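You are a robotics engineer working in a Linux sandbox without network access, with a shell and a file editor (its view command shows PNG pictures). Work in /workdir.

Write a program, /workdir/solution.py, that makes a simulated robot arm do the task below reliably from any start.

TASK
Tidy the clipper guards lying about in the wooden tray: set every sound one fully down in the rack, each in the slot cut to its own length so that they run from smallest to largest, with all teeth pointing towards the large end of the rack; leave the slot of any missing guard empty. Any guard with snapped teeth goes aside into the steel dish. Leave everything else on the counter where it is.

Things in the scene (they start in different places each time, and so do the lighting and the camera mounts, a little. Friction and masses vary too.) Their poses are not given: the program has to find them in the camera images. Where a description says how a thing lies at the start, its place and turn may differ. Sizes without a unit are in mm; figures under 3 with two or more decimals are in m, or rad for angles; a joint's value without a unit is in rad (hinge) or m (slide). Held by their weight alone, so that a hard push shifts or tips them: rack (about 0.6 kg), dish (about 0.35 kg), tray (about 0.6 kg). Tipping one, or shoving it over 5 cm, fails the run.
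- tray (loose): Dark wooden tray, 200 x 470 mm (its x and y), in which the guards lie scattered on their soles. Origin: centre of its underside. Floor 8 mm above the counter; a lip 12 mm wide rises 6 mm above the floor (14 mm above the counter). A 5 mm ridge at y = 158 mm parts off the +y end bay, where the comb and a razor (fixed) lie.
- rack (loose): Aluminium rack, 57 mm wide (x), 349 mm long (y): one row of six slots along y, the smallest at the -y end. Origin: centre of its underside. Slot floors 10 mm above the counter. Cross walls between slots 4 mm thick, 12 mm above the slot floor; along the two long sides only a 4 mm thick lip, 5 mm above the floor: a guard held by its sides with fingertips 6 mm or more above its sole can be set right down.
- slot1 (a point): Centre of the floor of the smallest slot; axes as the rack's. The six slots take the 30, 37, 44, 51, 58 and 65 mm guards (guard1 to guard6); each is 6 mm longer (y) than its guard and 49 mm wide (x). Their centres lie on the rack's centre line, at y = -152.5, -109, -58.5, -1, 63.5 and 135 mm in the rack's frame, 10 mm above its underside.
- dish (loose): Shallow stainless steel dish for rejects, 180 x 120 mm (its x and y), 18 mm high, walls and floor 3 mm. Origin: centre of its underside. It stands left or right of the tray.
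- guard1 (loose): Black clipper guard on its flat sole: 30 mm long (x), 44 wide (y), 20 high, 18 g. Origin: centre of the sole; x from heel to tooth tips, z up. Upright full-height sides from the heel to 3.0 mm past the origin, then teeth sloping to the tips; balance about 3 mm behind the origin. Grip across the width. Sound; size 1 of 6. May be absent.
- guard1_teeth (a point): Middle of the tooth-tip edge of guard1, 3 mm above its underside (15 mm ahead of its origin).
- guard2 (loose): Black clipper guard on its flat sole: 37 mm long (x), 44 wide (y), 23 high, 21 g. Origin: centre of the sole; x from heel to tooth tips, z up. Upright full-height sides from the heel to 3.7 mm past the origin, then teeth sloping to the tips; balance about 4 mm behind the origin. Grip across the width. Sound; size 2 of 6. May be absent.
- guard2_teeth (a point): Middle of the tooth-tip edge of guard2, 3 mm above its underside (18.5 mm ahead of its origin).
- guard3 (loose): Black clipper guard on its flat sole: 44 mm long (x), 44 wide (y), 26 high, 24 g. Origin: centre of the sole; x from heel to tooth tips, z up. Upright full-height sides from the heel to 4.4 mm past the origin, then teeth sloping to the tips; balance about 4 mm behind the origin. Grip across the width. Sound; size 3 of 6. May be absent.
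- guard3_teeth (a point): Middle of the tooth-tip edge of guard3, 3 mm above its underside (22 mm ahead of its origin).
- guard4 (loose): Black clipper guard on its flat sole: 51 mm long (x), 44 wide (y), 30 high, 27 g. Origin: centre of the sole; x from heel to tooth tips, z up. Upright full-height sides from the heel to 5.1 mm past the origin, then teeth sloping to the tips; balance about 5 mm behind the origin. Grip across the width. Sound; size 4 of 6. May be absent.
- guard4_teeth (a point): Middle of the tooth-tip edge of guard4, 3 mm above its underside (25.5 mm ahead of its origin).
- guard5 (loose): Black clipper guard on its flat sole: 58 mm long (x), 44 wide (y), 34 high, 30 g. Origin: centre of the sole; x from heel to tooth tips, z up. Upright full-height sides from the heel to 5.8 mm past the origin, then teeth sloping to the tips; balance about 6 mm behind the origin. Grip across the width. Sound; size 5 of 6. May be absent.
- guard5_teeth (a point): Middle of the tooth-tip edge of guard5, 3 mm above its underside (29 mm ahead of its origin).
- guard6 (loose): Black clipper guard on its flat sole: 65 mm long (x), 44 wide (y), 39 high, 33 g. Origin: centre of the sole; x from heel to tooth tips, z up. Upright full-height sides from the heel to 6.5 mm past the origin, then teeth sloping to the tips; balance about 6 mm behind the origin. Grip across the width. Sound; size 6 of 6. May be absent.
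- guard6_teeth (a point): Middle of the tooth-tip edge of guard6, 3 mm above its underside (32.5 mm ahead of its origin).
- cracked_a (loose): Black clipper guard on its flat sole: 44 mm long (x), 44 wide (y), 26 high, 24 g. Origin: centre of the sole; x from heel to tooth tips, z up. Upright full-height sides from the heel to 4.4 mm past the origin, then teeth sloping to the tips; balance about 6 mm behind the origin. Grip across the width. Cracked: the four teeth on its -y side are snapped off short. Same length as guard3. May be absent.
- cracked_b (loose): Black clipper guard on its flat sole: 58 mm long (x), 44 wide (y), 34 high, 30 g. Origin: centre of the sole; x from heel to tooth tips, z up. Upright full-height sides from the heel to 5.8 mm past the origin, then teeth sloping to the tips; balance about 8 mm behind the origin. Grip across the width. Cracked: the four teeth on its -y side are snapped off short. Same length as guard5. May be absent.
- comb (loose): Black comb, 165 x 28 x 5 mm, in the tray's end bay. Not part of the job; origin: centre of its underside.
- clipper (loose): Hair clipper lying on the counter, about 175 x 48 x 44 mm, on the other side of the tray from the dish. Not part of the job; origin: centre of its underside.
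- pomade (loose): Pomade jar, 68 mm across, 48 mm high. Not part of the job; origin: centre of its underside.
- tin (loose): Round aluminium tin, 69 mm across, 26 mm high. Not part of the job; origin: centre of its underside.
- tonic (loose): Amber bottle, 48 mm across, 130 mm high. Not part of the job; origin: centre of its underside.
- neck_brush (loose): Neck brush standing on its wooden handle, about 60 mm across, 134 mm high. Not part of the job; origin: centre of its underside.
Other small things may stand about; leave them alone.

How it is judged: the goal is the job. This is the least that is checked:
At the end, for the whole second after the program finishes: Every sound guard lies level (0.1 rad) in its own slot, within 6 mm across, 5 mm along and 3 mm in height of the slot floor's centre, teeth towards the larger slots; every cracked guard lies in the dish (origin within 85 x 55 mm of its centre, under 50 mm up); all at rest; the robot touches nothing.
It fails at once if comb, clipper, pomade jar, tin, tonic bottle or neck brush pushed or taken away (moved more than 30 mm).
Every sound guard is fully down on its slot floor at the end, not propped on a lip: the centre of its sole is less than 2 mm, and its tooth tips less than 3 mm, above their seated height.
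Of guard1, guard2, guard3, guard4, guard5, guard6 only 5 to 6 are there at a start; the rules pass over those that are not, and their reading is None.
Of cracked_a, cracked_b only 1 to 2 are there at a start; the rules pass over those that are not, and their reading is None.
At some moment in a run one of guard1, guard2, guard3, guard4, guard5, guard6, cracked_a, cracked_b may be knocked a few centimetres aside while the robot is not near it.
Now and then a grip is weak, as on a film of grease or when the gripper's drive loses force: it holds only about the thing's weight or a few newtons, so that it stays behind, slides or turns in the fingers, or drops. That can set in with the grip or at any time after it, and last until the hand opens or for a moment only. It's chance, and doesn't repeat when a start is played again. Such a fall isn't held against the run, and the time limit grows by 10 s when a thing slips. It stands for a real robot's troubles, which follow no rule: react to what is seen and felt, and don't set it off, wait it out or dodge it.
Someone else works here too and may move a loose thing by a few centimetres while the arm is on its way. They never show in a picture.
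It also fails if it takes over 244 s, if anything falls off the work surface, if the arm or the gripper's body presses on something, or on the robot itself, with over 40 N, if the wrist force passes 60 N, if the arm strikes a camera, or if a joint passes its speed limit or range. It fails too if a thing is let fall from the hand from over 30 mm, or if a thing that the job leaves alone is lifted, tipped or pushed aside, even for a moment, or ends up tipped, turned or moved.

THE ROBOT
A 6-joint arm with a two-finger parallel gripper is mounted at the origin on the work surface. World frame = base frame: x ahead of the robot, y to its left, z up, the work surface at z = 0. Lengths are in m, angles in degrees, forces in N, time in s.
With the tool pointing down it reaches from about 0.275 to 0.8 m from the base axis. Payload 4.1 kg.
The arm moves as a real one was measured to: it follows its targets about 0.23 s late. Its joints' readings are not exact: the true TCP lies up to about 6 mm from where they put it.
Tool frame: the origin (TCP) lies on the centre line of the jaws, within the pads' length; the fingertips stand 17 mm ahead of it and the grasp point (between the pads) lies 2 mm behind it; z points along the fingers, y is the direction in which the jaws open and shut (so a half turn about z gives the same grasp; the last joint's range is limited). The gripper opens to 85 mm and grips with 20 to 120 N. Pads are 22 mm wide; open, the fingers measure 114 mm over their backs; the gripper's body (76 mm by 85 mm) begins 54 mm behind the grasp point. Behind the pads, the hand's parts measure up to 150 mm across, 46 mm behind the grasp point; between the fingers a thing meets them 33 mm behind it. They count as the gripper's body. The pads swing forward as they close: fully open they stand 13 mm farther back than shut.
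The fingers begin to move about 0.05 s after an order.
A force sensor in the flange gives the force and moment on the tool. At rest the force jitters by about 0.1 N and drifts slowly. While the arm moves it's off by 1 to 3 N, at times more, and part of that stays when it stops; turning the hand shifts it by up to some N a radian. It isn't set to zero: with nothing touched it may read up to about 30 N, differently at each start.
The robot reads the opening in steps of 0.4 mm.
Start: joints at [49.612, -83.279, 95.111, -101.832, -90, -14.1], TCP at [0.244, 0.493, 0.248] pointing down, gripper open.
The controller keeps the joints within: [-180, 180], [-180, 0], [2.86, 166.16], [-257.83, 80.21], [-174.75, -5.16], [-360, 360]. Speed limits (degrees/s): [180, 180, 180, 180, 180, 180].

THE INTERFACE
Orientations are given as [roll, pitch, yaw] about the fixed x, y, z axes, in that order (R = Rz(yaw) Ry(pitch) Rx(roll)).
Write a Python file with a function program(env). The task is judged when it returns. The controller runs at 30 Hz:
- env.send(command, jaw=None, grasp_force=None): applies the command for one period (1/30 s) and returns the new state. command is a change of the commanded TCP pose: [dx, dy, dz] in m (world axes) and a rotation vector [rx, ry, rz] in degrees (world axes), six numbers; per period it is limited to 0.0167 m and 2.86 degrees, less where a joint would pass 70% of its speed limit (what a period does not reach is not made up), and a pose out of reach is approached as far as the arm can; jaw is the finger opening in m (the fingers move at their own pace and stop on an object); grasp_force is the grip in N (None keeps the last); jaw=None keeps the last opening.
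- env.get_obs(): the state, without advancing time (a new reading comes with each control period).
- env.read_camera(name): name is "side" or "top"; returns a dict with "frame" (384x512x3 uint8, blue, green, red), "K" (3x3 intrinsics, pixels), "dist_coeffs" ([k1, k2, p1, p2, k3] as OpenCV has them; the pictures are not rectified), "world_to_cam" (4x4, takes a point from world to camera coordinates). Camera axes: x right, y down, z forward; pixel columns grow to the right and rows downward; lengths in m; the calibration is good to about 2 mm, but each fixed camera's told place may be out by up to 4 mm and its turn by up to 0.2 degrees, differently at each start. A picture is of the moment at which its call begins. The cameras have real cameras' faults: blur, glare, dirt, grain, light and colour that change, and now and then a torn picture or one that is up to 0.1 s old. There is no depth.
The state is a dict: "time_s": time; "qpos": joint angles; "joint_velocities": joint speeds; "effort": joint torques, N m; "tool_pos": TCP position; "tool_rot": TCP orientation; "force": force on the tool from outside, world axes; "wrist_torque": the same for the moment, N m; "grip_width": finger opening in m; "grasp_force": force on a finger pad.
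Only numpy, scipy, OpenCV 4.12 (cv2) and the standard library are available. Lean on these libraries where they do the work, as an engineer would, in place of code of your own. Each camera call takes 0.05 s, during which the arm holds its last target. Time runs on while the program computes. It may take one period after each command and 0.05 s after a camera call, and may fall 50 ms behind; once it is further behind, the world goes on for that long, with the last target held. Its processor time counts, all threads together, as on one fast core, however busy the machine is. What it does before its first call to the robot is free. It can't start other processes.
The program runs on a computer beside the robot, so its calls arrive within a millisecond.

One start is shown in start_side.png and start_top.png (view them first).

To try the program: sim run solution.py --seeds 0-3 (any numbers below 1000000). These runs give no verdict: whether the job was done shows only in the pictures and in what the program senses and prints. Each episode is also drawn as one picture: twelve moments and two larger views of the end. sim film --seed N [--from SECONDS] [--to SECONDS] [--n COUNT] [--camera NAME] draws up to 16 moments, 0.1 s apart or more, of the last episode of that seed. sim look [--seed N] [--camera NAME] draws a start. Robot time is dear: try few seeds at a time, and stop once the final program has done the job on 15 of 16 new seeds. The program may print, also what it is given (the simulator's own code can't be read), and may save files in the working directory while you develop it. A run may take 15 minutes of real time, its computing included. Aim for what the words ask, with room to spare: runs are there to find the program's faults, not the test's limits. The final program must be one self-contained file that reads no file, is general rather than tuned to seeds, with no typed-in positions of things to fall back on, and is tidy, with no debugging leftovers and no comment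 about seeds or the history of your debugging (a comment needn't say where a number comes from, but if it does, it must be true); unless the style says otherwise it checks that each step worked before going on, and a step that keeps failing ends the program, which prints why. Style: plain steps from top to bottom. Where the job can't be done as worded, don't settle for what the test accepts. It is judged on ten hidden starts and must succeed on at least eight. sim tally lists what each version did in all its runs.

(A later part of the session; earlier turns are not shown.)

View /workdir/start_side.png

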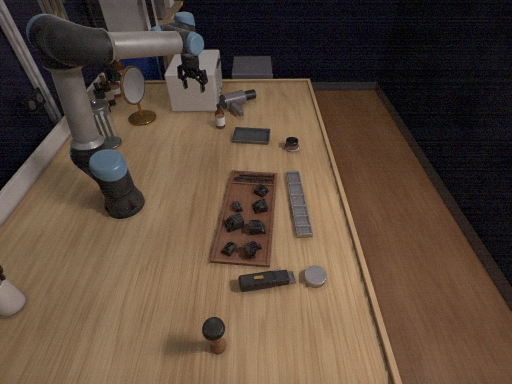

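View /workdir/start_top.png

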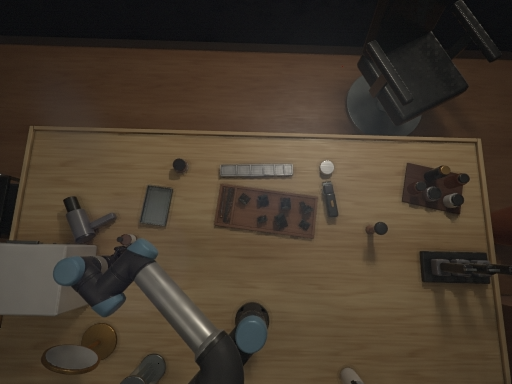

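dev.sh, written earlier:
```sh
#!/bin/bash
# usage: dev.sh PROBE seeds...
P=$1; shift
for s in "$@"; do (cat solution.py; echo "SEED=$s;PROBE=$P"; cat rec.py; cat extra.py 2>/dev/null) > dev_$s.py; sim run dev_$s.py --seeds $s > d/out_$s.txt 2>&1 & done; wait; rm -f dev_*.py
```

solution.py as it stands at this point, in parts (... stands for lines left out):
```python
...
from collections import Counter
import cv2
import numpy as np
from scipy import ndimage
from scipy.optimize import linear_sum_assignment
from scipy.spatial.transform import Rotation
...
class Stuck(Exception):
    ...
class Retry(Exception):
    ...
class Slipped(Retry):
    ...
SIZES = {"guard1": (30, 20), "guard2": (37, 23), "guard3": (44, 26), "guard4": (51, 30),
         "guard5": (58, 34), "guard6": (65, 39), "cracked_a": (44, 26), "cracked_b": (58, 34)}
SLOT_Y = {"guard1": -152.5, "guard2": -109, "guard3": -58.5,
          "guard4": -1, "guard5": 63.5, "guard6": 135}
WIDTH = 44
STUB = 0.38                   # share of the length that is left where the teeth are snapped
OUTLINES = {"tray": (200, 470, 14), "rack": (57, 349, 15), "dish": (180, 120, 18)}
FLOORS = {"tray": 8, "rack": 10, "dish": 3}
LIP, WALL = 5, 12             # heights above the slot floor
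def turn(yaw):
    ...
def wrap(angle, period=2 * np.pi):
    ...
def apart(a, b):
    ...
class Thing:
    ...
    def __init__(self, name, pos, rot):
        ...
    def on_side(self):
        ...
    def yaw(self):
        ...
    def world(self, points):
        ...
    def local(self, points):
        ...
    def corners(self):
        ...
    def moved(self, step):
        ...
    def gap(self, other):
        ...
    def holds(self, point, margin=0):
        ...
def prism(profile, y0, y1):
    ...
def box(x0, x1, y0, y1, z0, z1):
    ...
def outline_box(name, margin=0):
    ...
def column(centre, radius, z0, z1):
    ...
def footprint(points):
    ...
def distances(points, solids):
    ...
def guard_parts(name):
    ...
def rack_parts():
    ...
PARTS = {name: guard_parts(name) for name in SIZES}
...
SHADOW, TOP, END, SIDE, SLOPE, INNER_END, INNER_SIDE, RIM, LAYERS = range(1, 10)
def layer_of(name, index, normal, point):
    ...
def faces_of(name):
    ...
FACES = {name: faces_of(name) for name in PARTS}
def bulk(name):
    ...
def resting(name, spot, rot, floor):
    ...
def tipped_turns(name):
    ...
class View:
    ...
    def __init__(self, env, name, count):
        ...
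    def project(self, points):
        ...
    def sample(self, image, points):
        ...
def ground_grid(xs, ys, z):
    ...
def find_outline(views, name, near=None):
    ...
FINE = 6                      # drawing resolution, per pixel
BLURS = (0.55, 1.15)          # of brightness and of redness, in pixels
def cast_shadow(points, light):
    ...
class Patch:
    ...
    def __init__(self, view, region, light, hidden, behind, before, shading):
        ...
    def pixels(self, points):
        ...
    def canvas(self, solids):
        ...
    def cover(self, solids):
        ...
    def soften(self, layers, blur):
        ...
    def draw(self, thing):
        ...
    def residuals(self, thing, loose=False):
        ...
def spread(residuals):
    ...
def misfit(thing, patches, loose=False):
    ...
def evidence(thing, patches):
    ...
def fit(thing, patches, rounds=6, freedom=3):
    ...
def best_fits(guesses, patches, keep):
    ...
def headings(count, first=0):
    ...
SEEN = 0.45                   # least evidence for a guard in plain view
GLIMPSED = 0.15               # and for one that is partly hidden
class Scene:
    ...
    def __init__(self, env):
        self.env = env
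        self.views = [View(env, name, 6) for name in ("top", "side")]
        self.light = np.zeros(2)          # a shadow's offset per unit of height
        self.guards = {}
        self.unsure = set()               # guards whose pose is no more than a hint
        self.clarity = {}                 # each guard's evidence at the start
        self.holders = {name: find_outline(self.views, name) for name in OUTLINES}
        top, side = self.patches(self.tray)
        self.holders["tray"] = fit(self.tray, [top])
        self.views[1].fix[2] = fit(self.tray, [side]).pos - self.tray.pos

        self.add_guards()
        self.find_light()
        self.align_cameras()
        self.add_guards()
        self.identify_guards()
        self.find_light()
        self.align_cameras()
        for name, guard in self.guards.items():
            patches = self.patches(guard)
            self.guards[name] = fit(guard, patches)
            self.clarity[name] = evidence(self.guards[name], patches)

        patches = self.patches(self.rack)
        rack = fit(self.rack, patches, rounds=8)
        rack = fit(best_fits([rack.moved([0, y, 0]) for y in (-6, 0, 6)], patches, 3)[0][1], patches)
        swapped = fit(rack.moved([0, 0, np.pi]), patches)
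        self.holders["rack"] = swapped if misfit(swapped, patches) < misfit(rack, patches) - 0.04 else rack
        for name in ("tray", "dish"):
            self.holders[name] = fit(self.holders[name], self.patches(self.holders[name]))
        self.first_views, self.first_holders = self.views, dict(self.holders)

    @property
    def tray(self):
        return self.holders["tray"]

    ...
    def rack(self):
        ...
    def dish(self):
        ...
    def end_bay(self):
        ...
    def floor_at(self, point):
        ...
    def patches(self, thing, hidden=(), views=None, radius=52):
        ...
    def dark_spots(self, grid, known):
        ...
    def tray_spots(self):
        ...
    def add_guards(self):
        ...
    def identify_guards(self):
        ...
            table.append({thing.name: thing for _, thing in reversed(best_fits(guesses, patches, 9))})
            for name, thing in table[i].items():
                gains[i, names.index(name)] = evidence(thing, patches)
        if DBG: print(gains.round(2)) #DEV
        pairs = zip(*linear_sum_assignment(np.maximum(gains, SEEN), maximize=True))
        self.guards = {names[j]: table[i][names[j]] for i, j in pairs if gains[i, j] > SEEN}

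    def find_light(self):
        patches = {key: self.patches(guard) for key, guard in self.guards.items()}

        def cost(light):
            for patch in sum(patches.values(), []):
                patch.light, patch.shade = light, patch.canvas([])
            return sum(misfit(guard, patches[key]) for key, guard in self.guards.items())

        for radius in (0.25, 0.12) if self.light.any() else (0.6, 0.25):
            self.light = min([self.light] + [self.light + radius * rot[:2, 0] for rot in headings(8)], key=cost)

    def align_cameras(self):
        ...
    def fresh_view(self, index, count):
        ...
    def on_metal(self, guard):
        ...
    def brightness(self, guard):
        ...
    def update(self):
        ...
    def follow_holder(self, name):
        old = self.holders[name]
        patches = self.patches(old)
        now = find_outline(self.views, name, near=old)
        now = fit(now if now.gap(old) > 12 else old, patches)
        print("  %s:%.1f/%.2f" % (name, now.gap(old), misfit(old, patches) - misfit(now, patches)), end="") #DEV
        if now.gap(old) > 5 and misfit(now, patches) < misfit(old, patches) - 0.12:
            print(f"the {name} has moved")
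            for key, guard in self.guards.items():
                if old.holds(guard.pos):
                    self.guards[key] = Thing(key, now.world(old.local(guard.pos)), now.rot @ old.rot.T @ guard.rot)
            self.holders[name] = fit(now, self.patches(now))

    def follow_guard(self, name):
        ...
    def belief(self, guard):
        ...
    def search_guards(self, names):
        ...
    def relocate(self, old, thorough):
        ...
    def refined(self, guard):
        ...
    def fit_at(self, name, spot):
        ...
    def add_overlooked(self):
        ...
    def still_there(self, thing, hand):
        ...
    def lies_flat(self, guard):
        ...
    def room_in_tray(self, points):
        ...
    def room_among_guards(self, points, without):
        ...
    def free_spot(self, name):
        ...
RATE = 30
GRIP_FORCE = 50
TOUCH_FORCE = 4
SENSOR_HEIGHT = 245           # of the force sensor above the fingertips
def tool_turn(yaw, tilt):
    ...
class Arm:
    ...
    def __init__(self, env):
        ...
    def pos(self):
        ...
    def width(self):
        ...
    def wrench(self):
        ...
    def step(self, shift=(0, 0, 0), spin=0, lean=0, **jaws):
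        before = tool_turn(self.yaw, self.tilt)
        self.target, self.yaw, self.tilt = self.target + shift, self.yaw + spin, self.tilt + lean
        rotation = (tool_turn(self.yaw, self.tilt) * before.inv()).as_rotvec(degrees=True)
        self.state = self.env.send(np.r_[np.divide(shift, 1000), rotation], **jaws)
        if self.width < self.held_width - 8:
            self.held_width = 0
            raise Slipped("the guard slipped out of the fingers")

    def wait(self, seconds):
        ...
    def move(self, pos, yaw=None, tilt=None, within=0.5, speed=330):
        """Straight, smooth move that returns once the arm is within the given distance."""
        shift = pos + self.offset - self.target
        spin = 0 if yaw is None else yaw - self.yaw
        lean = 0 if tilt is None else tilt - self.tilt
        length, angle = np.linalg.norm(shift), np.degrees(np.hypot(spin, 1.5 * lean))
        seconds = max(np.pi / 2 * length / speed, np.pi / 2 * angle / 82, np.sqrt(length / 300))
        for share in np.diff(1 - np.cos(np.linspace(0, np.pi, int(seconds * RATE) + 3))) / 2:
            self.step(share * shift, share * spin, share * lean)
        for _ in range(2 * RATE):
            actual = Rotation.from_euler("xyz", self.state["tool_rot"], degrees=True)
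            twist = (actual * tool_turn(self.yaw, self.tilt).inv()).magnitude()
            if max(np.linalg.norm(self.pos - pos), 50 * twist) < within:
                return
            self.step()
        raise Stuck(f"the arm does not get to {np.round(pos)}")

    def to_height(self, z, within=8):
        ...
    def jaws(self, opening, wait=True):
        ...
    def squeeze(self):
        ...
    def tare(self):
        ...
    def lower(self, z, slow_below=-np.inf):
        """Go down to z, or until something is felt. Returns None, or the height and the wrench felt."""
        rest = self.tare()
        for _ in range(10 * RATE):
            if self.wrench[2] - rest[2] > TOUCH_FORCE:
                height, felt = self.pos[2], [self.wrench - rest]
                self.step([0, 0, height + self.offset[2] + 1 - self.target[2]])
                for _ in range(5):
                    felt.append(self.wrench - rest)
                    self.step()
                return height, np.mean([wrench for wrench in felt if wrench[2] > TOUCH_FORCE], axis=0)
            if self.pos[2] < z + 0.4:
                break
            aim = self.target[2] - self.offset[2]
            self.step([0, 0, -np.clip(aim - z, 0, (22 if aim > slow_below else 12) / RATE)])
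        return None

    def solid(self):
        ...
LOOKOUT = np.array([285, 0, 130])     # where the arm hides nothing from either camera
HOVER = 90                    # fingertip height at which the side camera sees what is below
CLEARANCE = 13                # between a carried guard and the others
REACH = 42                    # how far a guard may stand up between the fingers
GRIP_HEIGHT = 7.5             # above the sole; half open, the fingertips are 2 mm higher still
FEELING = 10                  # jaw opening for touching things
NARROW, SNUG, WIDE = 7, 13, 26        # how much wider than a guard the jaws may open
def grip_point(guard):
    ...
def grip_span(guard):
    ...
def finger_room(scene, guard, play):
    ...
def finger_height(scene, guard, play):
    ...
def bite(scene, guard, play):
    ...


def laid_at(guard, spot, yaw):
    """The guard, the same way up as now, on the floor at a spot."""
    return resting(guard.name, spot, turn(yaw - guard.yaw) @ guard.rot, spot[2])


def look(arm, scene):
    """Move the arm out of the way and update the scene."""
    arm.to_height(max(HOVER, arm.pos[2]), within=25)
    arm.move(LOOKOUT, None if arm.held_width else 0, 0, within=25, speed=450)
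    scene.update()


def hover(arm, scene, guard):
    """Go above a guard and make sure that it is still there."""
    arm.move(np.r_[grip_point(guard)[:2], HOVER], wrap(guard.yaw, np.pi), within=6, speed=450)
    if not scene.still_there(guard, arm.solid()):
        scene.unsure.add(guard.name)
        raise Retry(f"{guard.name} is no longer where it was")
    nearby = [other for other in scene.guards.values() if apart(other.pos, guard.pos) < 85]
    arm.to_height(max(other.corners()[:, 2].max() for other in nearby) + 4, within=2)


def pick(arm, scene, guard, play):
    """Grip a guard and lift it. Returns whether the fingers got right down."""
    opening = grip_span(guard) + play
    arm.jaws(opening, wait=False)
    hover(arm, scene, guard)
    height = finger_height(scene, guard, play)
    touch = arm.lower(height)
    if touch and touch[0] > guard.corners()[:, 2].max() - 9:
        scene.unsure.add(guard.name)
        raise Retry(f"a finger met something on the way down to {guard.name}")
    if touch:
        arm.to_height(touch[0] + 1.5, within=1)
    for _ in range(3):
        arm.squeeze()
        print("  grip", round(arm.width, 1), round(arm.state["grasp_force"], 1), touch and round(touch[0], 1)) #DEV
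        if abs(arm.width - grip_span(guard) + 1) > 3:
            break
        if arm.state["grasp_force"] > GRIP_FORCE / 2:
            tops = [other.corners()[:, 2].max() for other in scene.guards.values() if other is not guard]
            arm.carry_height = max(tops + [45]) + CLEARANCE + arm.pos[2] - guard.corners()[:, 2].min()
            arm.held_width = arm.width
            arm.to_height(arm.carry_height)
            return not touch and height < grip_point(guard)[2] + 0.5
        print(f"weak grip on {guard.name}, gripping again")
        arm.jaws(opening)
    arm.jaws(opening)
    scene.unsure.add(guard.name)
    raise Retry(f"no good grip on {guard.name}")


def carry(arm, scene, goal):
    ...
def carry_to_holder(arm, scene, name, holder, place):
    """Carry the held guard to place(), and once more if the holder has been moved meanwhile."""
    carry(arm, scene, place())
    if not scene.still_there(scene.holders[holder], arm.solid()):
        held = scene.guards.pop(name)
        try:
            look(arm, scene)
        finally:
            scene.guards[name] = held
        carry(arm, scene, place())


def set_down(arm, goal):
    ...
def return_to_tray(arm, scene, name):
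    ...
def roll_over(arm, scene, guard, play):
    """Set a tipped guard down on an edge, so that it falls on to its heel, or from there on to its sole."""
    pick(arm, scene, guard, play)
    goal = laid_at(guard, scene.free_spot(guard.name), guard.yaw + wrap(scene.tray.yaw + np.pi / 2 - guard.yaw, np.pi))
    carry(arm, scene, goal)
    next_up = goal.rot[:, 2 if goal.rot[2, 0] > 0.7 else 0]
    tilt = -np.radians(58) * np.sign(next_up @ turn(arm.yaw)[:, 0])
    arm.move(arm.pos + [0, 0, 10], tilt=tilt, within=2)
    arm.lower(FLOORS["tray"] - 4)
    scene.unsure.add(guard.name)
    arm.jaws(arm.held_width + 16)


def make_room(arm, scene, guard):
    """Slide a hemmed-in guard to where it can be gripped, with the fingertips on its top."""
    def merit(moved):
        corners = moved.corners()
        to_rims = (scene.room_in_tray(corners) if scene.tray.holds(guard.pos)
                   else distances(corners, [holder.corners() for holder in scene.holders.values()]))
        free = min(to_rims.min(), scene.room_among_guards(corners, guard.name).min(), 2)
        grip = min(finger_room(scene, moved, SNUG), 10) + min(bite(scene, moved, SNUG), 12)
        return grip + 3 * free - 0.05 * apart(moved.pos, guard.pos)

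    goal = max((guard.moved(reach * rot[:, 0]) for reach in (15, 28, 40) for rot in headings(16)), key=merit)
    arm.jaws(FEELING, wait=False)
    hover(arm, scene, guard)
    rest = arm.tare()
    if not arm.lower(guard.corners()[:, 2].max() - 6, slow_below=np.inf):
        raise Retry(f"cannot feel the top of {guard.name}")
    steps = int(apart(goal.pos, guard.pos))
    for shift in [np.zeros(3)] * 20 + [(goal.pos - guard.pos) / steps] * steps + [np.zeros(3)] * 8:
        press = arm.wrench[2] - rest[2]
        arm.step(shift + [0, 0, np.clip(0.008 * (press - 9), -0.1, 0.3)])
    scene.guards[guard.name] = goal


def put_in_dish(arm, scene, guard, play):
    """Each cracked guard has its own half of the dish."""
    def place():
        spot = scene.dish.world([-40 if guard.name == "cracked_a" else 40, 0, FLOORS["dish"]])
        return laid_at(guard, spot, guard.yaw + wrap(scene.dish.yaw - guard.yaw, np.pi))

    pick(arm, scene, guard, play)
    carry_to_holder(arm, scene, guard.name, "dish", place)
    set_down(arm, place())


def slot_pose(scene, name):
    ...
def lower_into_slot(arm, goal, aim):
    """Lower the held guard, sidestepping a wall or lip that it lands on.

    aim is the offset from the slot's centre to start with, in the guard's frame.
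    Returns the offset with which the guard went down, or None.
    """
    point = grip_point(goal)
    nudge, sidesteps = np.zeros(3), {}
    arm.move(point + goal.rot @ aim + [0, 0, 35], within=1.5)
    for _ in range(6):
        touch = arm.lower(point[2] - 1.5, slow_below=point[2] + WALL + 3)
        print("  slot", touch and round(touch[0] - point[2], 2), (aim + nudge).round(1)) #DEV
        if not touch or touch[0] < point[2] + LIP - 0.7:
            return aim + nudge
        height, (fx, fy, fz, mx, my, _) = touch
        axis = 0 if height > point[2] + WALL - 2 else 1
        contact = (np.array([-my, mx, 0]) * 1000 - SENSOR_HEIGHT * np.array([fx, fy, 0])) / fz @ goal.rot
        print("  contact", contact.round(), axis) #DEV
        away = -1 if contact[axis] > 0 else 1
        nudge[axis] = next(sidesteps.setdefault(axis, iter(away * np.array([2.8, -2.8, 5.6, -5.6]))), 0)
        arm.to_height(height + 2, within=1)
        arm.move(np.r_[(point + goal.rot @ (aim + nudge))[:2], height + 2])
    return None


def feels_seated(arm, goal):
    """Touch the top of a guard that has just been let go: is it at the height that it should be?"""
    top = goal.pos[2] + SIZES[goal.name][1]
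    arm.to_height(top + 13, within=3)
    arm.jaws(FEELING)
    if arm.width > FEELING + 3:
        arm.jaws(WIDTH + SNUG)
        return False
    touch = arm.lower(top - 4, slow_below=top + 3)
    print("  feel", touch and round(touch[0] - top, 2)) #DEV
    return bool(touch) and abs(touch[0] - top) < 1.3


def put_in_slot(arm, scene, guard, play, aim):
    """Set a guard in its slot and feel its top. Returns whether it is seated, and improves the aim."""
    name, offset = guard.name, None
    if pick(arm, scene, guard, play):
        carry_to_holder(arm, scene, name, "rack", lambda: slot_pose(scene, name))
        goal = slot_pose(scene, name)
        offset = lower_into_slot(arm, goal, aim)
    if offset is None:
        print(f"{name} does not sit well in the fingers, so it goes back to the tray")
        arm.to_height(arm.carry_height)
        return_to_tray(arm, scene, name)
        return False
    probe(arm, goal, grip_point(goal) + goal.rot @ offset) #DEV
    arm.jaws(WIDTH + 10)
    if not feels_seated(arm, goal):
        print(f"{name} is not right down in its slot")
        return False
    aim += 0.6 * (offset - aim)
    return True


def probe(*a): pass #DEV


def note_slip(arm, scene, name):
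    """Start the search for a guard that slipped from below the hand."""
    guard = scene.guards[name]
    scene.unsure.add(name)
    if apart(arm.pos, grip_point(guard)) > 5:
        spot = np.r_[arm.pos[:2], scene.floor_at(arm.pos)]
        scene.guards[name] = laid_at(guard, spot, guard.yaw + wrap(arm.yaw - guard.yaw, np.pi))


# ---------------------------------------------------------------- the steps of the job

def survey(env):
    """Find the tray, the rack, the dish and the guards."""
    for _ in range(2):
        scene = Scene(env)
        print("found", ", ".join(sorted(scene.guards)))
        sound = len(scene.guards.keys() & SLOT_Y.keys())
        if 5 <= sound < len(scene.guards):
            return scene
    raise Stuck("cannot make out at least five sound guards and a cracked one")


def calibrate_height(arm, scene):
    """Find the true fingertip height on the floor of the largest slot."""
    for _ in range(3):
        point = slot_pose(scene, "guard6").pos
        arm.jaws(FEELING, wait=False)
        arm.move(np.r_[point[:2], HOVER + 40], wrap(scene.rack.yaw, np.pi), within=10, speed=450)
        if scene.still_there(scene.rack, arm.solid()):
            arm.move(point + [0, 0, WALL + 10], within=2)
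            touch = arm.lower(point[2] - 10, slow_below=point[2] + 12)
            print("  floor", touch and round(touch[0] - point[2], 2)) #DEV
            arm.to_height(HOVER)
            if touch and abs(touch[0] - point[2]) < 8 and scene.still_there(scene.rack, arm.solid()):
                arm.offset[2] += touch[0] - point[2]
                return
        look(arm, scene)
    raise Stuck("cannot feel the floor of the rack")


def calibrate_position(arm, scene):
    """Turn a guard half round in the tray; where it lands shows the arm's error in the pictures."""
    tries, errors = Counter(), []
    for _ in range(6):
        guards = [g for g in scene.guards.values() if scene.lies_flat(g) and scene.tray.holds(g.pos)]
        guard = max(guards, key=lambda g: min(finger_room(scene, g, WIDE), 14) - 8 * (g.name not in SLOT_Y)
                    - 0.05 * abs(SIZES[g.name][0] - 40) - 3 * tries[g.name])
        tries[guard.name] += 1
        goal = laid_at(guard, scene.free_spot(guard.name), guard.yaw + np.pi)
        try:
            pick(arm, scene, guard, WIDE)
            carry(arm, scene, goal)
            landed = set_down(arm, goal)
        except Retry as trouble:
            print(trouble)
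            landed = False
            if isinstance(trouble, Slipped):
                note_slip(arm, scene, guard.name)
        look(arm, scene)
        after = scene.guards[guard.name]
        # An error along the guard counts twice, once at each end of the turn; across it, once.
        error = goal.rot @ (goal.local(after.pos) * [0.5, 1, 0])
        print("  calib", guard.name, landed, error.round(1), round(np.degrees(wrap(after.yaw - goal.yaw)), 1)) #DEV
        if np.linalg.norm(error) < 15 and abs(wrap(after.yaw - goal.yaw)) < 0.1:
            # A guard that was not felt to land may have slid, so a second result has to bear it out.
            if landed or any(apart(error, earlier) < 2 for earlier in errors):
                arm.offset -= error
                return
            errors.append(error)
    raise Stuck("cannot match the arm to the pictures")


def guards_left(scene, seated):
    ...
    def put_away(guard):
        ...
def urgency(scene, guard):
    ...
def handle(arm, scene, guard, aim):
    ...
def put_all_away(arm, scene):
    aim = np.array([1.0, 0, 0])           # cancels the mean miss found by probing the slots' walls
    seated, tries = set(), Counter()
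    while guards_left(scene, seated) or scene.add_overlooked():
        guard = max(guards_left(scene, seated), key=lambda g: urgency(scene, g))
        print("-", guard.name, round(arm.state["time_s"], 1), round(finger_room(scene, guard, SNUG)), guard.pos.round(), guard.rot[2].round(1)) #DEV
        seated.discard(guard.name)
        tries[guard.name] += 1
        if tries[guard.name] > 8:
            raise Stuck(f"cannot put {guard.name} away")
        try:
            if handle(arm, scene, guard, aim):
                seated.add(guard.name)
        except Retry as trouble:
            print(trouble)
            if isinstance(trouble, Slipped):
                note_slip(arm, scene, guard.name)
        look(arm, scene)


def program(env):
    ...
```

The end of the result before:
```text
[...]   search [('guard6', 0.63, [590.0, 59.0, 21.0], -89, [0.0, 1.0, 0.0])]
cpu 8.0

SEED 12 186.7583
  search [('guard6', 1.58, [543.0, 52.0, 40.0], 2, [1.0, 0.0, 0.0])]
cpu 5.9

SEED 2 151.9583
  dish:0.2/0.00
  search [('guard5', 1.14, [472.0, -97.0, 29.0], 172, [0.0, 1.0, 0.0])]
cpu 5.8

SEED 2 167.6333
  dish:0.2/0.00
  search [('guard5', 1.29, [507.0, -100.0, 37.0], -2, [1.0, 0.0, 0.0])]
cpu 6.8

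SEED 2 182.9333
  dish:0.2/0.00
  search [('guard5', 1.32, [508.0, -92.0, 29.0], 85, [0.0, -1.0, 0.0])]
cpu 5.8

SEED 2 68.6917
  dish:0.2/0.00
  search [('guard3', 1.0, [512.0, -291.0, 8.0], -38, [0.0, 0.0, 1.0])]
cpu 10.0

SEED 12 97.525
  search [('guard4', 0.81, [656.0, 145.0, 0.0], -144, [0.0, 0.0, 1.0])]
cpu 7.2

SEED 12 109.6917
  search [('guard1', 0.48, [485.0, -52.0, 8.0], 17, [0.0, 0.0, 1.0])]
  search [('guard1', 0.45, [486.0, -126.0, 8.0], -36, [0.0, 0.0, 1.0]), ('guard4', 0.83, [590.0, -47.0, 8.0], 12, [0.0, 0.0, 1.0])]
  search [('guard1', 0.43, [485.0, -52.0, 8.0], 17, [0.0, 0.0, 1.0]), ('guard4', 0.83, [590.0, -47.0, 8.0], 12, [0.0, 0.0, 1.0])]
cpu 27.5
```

```bash
cd /workdir; ./dev.sh 0 2 12; cat d/out_{2,12}.txt | grep -vE "^      (still|tray|dish)" | cut -c1-320
```

```text
seed 2: ran (207.1 s, 15.43 s of it while the program computed)
  peaks (forces smoothed over 0.04 s; joint_speed as a share of its limit): {'wrist_N': 20.08, 'joint_speed': 0.5}; upsets: ['rack was moved 19 mm at 6.6 s', 'cracked_a knocked at 53.2 s']
  printed:
    found cracked_a, guard1, guard2, guard3, guard4, guard5
      floor 2.11
      grip 42.7 52.1 None
      down 0.65
      calib guard2 True [2.9 1.3 0. ] -0.5
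    - guard5 29.9 29 [450. -99.   8.] [0. 0. 1.]
      grip 43.1 52.5 None
    FORCED DROP
    the guard slipped out of the fingers
      search [('guard5', 0.92, [626.0, -112.0, 21.0], -113, [0.0, 1.0, 0.0])]
    - guard5 39.8 64 [ 626. -112.   21.] [0. 1. 0.]
      grip 33.6 50.5 None
      down -1.23
      search [('cracked_a', 0.99, [488.0, -176.0, 8.0], -156, [0.0, 0.0, 1.0]), ('guard1', 0.94, [438.0, -194.0, 8.0], -20, [0.0, 0.0, 1.0]), ('guard5', 1.14, [472.0, -96.0, 29.0], 172, [0.0, 1.0, 0.0])]
    - guard4 53.6 41 [458.  -1.   8.] [0. 0. 1.]
      grip 43.1 52.7 None
      slot 2.85 [1. 0. 0.]
      feel -0.07
    - guard3 70.9 58 [ 512. -291.    8.] [0. 0. 1.]
      grip 42.7 52.7 None
    FORCED DROP
    the guard slipped out of the fingers
      search [('guard3', 1.3, [605.0, -301.0, 0.0], -25, [0.0, 0.0, 1.0])]
    - guard3 79.8 99 [ 605. -301.    0.] [0. 0. 1.]
      grip 42.7 53.2 None
      down -0.53
      search [('guard3', 1.06, [499.0, -271.0, 8.0], -7, [0.0, 0.0, 1.0])]
    - guard3 93.7 25 [ 499. -271.    8.] [0. 0. 1.]
      grip 42.7 52.6 None
      slot 1.98 [1. 0. 0.]
      feel -0.19
    - guard2 110.2 14 [539. -55.   8.] [0. 0. 1.]
      grip 42.7 51.8 None
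      slot 2.18 [1. 0. 0.]
      feel -0.06
    - guard1 126.5 21 [ 438. -194.    8.] [0. 0. 1.]
      grip 42.3 49.8 None
      slot 2.77 [1. 0. 0.]
      feel -0.06
    - cracked_a 141.8 6 [ 489. -175.    8.] [0. 0. 1.]
      grip 42.7 51.1 None
      down 1.72
    - guard5 155.3 99 [472. -96.  29.] [0. 1. 0.]
      grip 33.6 50.5 None
      search [('guard5', 1.26, [508.0, -100.0, 37.0], -2, [1.0, 0.0, 0.0])]
    - guard5 171.2 99 [ 508. -100.   37.] [1. 0. 0.]
      grip 43.5 50.3 None
      search [('guard5', 1.23, [492.0, -116.0, 8.0], 81, [0.0, 0.0, 1.0])]
    - guard5 188.5 99 [ 492. -116.    8.] [0. 0. 1.]
      grip 43.1 53.5 None
      slot 2.36 [1. 0. 0.]
      feel -0.07
    all guards are put away
    end 205.7
seed 2 drawn, picture: /workdir/pics/film_33_2.png
1 run
seed 12: ran (238.33 s, 14.52 s of it while the program computed)
  peaks (forces smoothed over 0.04 s; joint_speed as a share of its limit): {'wrist_N': 24.84, 'joint_speed': 0.55}; upsets: ['guard3 knocked at 16.1 s']
  printed:
    found cracked_b, guard1, guard2, guard3, guard4, guard5, guard6
      floor 2.07
      grip 42.7 51.3 None
    the guard slipped out of the fingers
      search [('guard2', 0.99, [489.0, -149.0, 8.0], 145, [0.0, 0.0, 1.0]), ('guard3', 0.96, [589.0, -46.0, 8.0], 10, [0.0, 0.0, 1.0])]
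      calib guard2 False [ -5.7 -15.3   0. ] 179.3
      grip 42.3 50.5 None
      down None
      calib guard1 False [-1.6  3.2  0. ] 0.0
      grip 43.1 52.6 None
      down 0.72
      calib guard4 True [-1.6  2.3  0. ] 0.8
    - guard6 48.4 25 [565. 138.   8.] [0. 0. 1.]
      grip 43.1 53.4 None
    FORCED DROP
    the guard slipped out of the fingers
      search [('guard6', 0.99, [647.0, 139.0, 21.0], -92, [0.0, 1.0, 0.0])]
    - guard6 58.7 79 [647. 139.  21.] [0. 1. 0.]
      grip 37.9 52.7 None
      down 14.42
      search [('guard6', 0.96, [561.0, 153.0, 29.0], -179, [0.0, 1.0, 0.0])]
    - guard5 71.4 28 [570.  36.   8.] [0. 0. 1.]
      grip 43.1 53.6 None
      slot 2.03 [1. 0. 0.]
      feel -0.06
    - cracked_b 88.2 25 [ 575. -137.    8.] [0. 0. 1.]
      grip 43.1 53.5 None
      down 1.48
    - guard4 103.4 31 [491.  81.   8.] [0. 0. 1.]
      grip 43.1 53.6 None
    FORCED DROP
    the guard slipped out of the fingers
      search [('guard4', 0.87, [659.0, 87.0, 0.0], 30, [0.0, 0.0, 1.0])]
    - guard4 112.1 20 [659.  87.   0.] [0. 0. 1.]
      grip 42.7 52.8 None
      down 6.42
      search [('guard4', 1.01, [555.0, 48.0, 8.0], 0, [0.0, 0.0, 1.0])]
    - guard4 124.5 24 [555.  48.   8.] [0. 0. 1.]
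      grip 43.1 53.5 None
      slot 1.98 [1. 0. 0.]
      feel -0.08
    - guard3 139.9 54 [589. -47.   8.] [0. 0. 1.]
      grip 42.7 52.7 None
      slot 1.64 [1. 0. 0.]
      feel -0.1
    - guard2 155.0 70 [ 489. -149.    8.] [0. 0. 1.]
      grip 42.7 51.2 None
      slot 2.18 [1. 0. 0.]
      feel -0.09
    - guard1 169.8 95 [494. -20.   8.] [0. 0. 1.]
      grip 42.3 50.7 None
      slot 2.53 [1. 0. 0.]
      feel -0.07
    - guard6 184.9 99 [561. 153.  29.] [0. 1. 0.]
      grip 38.3 50.7 None
      search [('guard6', 1.61, [541.0, 55.0, 40.0], 4, [1.0, 0.0, 0.0])]
    - guard6 200.9 99 [541.  55.  40.] [1. 0. 0.]
      grip 43.1 51.8 None
      search [('guard6', 1.36, [522.0, 33.0, 8.0], 94, [0.0, 0.0, 1.0])]
    - guard6 219.5 99 [522.  33.   8.] [0. 0. 1.]
      grip 43.1 53.6 None
      slot 2.19 [1. 0. 0.]
      feel 0.05
    all guards are put away
    end 236.9
seed 12 drawn, picture: /workdir/pics/film_34_12.png
1 run
```

```bash
cd /workdir; python3 - <<'E'
s=open('solution.py').read()
s=s.replace("(22 if aim > slow_below else 12)","(28 if aim > slow_below else 13)")
s=s.replace("np.sqrt(length / 300))","np.sqrt(length / 380))")
s=s.replace('''        patches = self.patches(self.rack)
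        rack = fit(self.rack, patches, rounds=8)
        rack = fit(best_fits([rack.moved([0, y, 0]) for y in (-6, 0, 6)], patches, 3)[0][1], patches)
        swapped = fit(rack.moved([0, 0, np.pi]), patches)
        self.holders["rack"] = swapped if misfit(swapped, patches) < misfit(rack, patches) - 0.04 else rack
        for name in ("tray", "dish"):
            self.holders[name] = fit(self.holders[name], self.patches(self.holders[name]))
''','''        for holder in list(self.holders.values()):
            self.measure_holder(holder)
        patches = self.patches(self.rack)
        swapped = fit(self.rack.moved([0, 0, np.pi]), patches)
        if misfit(swapped, patches) < misfit(self.rack, patches) - 0.04:
            self.holders["rack"] = swapped
''')
s=s.replace("            self.holders[name] = fit(now, self.patches(now))\n","            self.measure_holder(now)\n")
s=s.replace('''    def find_light(self):''','''    def measure_holder(self, rough):
        """Fit from several starts, as the rack's cross walls give false fits a few mm apart."""
        patches = self.patches(rough)
        holder = fit(rough, patches, rounds=8)
        starts = [holder.moved([0, y, 0]) for y in (-6, 0, 6)]
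        self.holders[rough.name] = fit(best_fits(starts, patches, 3)[0][1], patches)

    def find_light(self):
        """Find the direction and length of the guards' shadows."""''')
a=s.index("def survey(");b=s.index("def calibrate_height")
s=s[:a]+'''def complete(scene):
    """There are always five or more sound guards and a cracked one."""
    return 5 <= len(scene.guards.keys() & SLOT_Y.keys()) < len(scene.guards)


def survey(env):
    """Find the tray, the rack, the dish and the guards."""
    scene = Scene(env)
    if not complete(scene):
        scene = Scene(env)
    print("found", ", ".join(sorted(scene.guards)))
    return scene


'''+s[b:]
s=s.replace('''        look(arm, scene)


def program''','''        look(arm, scene)
    if not complete(scene):
        raise Stuck("a guard is not accounted for")


def program''')
s=s.replace('''            print(trouble)
            landed = False
            if isinstance(trouble, Slipped):
                note_slip(arm, scene, guard.name)
''','''            note_trouble(arm, scene, guard.name, trouble)
            landed = False
''').replace('''            print(trouble)
            if isinstance(trouble, Slipped):
                note_slip(arm, scene, guard.name)
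''','''            note_trouble(arm, scene, guard.name, trouble)
''')
a=s.index("def note_slip");b=s.index("# ---------------------------------------------------------------- the steps of")
s=s[:a]+'''def note_trouble(arm, scene, name, trouble):
    """Have the guard searched for afresh; if it slipped on the way, from below the hand."""
    print(f"{name}: {trouble}")
    scene.unsure.add(name)
    guard = scene.guards[name]
    if isinstance(trouble, Slipped) and apart(arm.pos, grip_point(guard)) > 5:
        spot = np.r_[arm.pos[:2], scene.floor_at(arm.pos)]
        scene.guards[name] = laid_at(guard, spot, guard.yaw + wrap(arm.yaw - guard.yaw, np.pi))


'''+s[b:]
s=s.replace('''        scene.unsure.add(guard.name)
        raise Retry(f"a finger met something on the way down to {guard.name}")''','''        raise Retry("a finger met something on the way down")''')
s=s.replace('''        scene.unsure.add(guard.name)
        raise Retry(f"{guard.name} is no longer where it was")''','''        raise Retry("no longer where it was")''')
s=s.replace('''    scene.unsure.add(guard.name)
    raise Retry(f"no good grip on {guard.name}")''','''    raise Retry("no good grip")''')
s=s.replace('Retry(f"cannot feel the top of {guard.name}")','Retry("cannot feel its top")').replace('"the guard slipped out of the fingers"','"slipped out of the fingers"')
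s=s.replace('f"weak grip on {guard.name}, gripping again"','f"{guard.name}: weak grip, gripping again"').replace('f"{name} does not sit well in the fingers, so it goes back to the tray"','f"{name}: does not go into its slot as held, so it goes back to the tray"').replace('f"{name} is not right down in its slot"','f"{name}: not right down in its slot"')
s=s.replace('''    aim += 0.6 * (offset - aim)
''','''    print(f"{name}: seated")
    aim += 0.6 * (offset - aim)
''')
s=s.replace('''        print("  contact", contact''','''        print(f"{goal.name}: landed on a {'lip' if axis else 'wall'}, stepping aside")
        print("  contact", contact''')
s=s.replace('''    set_down(arm, place())
''','''    set_down(arm, place())
    print(f"{guard.name}: set down in the dish")
''')
s=s.replace('''    goal = max((guard.moved(reach''','''    print(f"{guard.name}: hemmed in, sliding it clear")
    goal = max((guard.moved(reach''')
s=s.replace('''    pick(arm, scene, guard, play)
    goal = laid_at(guard, scene.free_spot(guard.name), guard.yaw + wrap(scene.tray.yaw + np.pi / 2''','''    print(f"{guard.name}: tipped, rolling it over")
    pick(arm, scene, guard, play)
    goal = laid_at(guard, scene.free_spot(guard.name), guard.yaw + wrap(scene.tray.yaw + np.pi / 2''')
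open('solution.py','w').write(s)
E
cat > extra.py <<'E'
_paa=put_all_away
def put_all_away(arm,scene):
    _paa(arm,scene); print('DONE AT',round(arm.state['time_s'],1)); arm.jaws(FEELING)
    for n in sorted(scene.guards.keys()&{'guard1','guard2','guard3','guard4'}):
        g=slot_pose(scene,n);L,H=SIZES[n];p=g.world([L/2-2,0,0])
        arm.move(np.r_[p[:2],58],0,within=1); t=arm.lower(20)
        print('AUDIT',n,'height at tooth end',t and round(t[0]-10,1),'top',H); arm.to_height(58)
E
sed -i 's/arm.move(np.r_\[p\[:2\],58\],0,within=1)/arm.move(np.r_[p[:2],58],wrap(g.yaw+np.pi\/2,np.pi),within=1)/; s/L\/2-2,0,0/L\/2-4,0,0/; s/arm.jaws(FEELING)/arm.jaws(0)/' extra.py
./dev.sh 0 20 21 22 23; cat d/out_{20,21,22,23}.txt | grep -vE "^      (still|tray|dish|grip)" | cut -c1-320
```

```text
seed 20: ran (173.9 s, 11.33 s of it while the program computed)
  peaks (forces smoothed over 0.04 s; joint_speed as a share of its limit): {'wrist_N': 19.94, 'joint_speed': 0.57}; upsets: ['rack was moved 26 mm at 5.1 s']
  printed:
    found cracked_a, cracked_b, guard1, guard2, guard3, guard4, guard5, guard6
      floor 1.69
    guard3: slipped out of the fingers
      search [('guard3', 0.99, [437.0, 8.0, 8.0], 34, [0.0, 0.0, 1.0])]
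      calib guard3 False [ -0.8 -11.2   0. ] 179.9
      down 0.66
      calib guard4 True [-2.8 -3.3  0. ] -1.7
    - guard6 35.8 26 [434. 106.   8.] [0. 0. 1.]
      slot 2.66 [1. 0. 0.]
      feel 0.15
    guard6: seated
    - guard5 50.6 26 [ 524. -181.    8.] [0. 0. 1.]
      slot 1.53 [1. 0. 0.]
      feel -0.07
    guard5: seated
    - cracked_b 66.2 21 [437. -88.   8.] [0. 0. 1.]
      down 1.78
    cracked_b: set down in the dish
    - guard4 78.6 21 [520.  81.   8.] [0. 0. 1.]
      slot 1.95 [1. 0. 0.]
      feel -0.14
    guard4: seated
    - cracked_a 94.1 38 [522.  10.   8.] [0. 0. 1.]
      down 0.72
    cracked_a: set down in the dish
    - guard3 107.0 64 [437.   9.   8.] [0. 0. 1.]
    guard3: slipped out of the fingers
      search [('guard3', 0.97, [436.0, 8.0, 8.0], 33, [0.0, 0.0, 1.0])]
    - guard3 112.8 64 [436.   8.   8.] [0. 0. 1.]
      slot 2.49 [1. 0. 0.]
      feel -0.12
    guard3: seated
    - guard2 128.7 73 [ 433. -185.    8.] [0. 0. 1.]
      slot 2.46 [1. 0. 0.]
      feel -0.09
    guard2: seated
    - guard1 143.2 99 [521. -93.   8.] [0. 0. 1.]
      slot 1.92 [1. 0. 0.]
      feel -0.03
    guard1: seated
    DONE AT 157.6
    AUDIT guard1 height at tooth end 13.0 top 20
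    AUDIT guard2 height at tooth end 16.1 top 23
    AUDIT guard3 height at tooth end 12.3 top 26
    AUDIT guard4 height at tooth end 14.2 top 30
    all guards are put away
    end 172.5
seed 20 drawn, picture: /workdir/pics/film_37_20.png
1 run
seed 21: ran (152.49 s, 11.22 s of it while the program computed)
  peaks (forces smoothed over 0.04 s; joint_speed as a share of its limit): {'wrist_N': 18.99, 'joint_speed': 0.62}; upsets: ['guard2 knocked at 36.3 s']
  printed:
    found cracked_b, guard1, guard2, guard3, guard4, guard5, guard6
      floor 2.1
      down 1.17
      calib guard2 True [1.1 5.6 0. ] 1.0
    - guard6 25.0 19 [425. 131.   8.] [0. 0. 1.]
      slot 3.18 [1. 0. 0.]
      feel -0.06
    guard6: seated
      search [('guard2', 0.73, [532.0, -66.0, 8.0], 10, [0.0, 0.0, 1.0])]
    - guard5 40.0 26 [424.  30.   8.] [0. 0. 1.]
      slot 2.97 [1. 0. 0.]
      feel -0.22
    guard5: seated
    - cracked_b 56.7 38 [ 508. -160.    8.] [0. 0. 1.]
    cracked_b: slipped out of the fingers
      search [('cracked_b', 0.99, [506.0, -160.0, 8.0], 13, [0.0, 0.0, 1.0])]
    - cracked_b 63.3 40 [ 506. -160.    8.] [0. 0. 1.]
      down 1.48
    cracked_b: set down in the dish
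    - guard4 76.6 35 [513. 127.   8.] [0. 0. 1.]
      slot 2.01 [1. 0. 0.]
      feel -0.49
    guard4: seated
    - guard3 92.2 65 [422. -59.   8.] [0. 0. 1.]
      slot 2.71 [1. 0. 0.]
      feel -0.62
    guard3: seated
    - guard2 106.9 32 [532. -66.   8.] [0. 0. 1.]
      slot 1.7 [1. 0. 0.]
      feel -0.65
    guard2: seated
    - guard1 121.3 99 [509.  30.   8.] [0. 0. 1.]
      slot 1.96 [1. 0. 0.]
      feel -0.66
    guard1: seated
    DONE AT 135.9
    AUDIT guard1 height at tooth end 12.4 top 20
    AUDIT guard2 height at tooth end 15.2 top 23
    AUDIT guard3 height at tooth end 12.2 top 26
    AUDIT guard4 height at tooth end 13.7 top 30
    all guards are put away
    end 151.1
seed 21 drawn, picture: /workdir/pics/film_35_21.png
1 run
seed 22: ran (139.27 s, 8.86 s of it while the program computed)
  peaks (forces smoothed over 0.04 s; joint_speed as a share of its limit): {'wrist_N': 22.32, 'joint_speed': 0.48}
  printed:
    found cracked_a, cracked_b, guard1, guard2, guard3, guard4, guard5
      floor 1.35
      down 0.78
      calib guard2 True [-2.2  0.3  0. ] -0.6
    - guard5 24.9 31 [ 553. -179.    8.] [0. 0. 1.]
      slot 1.36 [1. 0. 0.]
      feel 0.17
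    guard5: seated
    - cracked_b 40.2 38 [419. 101.   8.] [0. 0. 1.]
      down 1.89
    cracked_b: set down in the dish
    - guard4 52.2 32 [511. 110.   8.] [0. 0. 1.]
      slot 1.58 [1. 0. 0.]
      feel 0.17
    guard4: seated
    - guard3 66.9 21 [539. -76.   8.] [0. 0. 1.]
      slot 1.55 [1. 0. 0.]
      feel 0.19
    guard3: seated
    - cracked_a 81.1 56 [521.   9.   8.] [0. 0. 1.]
      down 0.87
    cracked_a: set down in the dish
    - guard2 93.7 68 [ 466. -123.    8.] [0. 0. 1.]
      slot 2.26 [1. 0. 0.]
      feel 0.25
    guard2: seated
    - guard1 108.1 99 [438.   7.   8.] [0. 0. 1.]
      slot 2.7 [1. 0. 0.]
      feel 0.32
    guard1: seated
    DONE AT 122.3
    AUDIT guard1 height at tooth end 13.4 top 20
    AUDIT guard2 height at tooth end 16.1 top 23
    AUDIT guard3 height at tooth end 12.7 top 26
    AUDIT guard4 height at tooth end 14.4 top 30
    all guards are put away
    end 137.7
seed 22 drawn, picture: /workdir/pics/film_36_22.png
1 run
seed 23: ran (163.56 s, 12.82 s of it while the program computed)
  peaks (forces smoothed over 0.04 s; joint_speed as a share of its limit): {'wrist_N': 19.54, 'joint_speed': 0.57}; upsets: ['rack was moved 27 mm at 6.2 s', 'guard6 knocked at 29.5 s']
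  printed:
    found cracked_b, guard1, guard2, guard3, guard4, guard5, guard6
      floor 1.92
      down 0.43
      calib guard2 True [-1.6 -2.6  0. ] 0.8
    - guard6 29.0 26 [554. 108.   8.] [0. 0. 1.]
    guard6: no longer where it was
      search [('guard4', 0.85, [468.0, 8.0, 8.0], -169, [0.0, 0.0, 1.0]), ('guard6', 1.09, [517.0, 58.0, 8.0], -161, [0.0, 0.0, 1.0]), ('guard2', 1.01, [542.0, 17.0, 8.0], 35, [0.0, 0.0, 1.0]), ('guard1', 0.8, [463.0, 110.0, 8.0], -35, [0.0, 0.0, 1.0])]
    - guard5 32.6 20 [464. -81.   8.] [0. 0. 1.]
      slot 2.66 [1. 0. 0.]
      feel -0.09
    guard5: seated
    - cracked_b 50.8 63 [ 470. -178.    8.] [0. 0. 1.]
      down 1.89
    cracked_b: set down in the dish
    - guard3 64.6 28 [556. -80.   8.] [0. 0. 1.]
      slot 1.81 [1. 0. 0.]
      feel -0.17
    guard3: seated
    - guard1 79.1 32 [463. 110.   8.] [0. 0. 1.]
      slot 2.7 [1. 0. 0.]
      feel -0.11
    guard1: seated
    - guard4 94.4 8 [468.   8.   8.] [0. 0. 1.]
      slot 2.65 [1. 0. 0.]
      feel -0.16
    guard4: seated
    - guard6 109.5 -14 [517.  59.   8.] [0. 0. 1.]
    guard6: hemmed in, sliding it clear
    - guard6 117.2 12 [554.  74.   8.] [0. 0. 1.]
      slot 1.99 [1. 0. 0.]
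      feel 0.14
    guard6: seated
    - guard2 132.6 99 [542.  16.   8.] [0. 0. 1.]
      slot 1.86 [1. 0. 0.]
      feel -0.15
    guard2: seated
    DONE AT 147.0
    AUDIT guard1 height at tooth end 12.9 top 20
    AUDIT guard2 height at tooth end 16.0 top 23
    AUDIT guard3 height at tooth end 12.3 top 26
    AUDIT guard4 height at tooth end 14.3 top 30
    all guards are put away
    end 162.1
seed 23 drawn, picture: /workdir/pics/film_38_23.png
1 run
```

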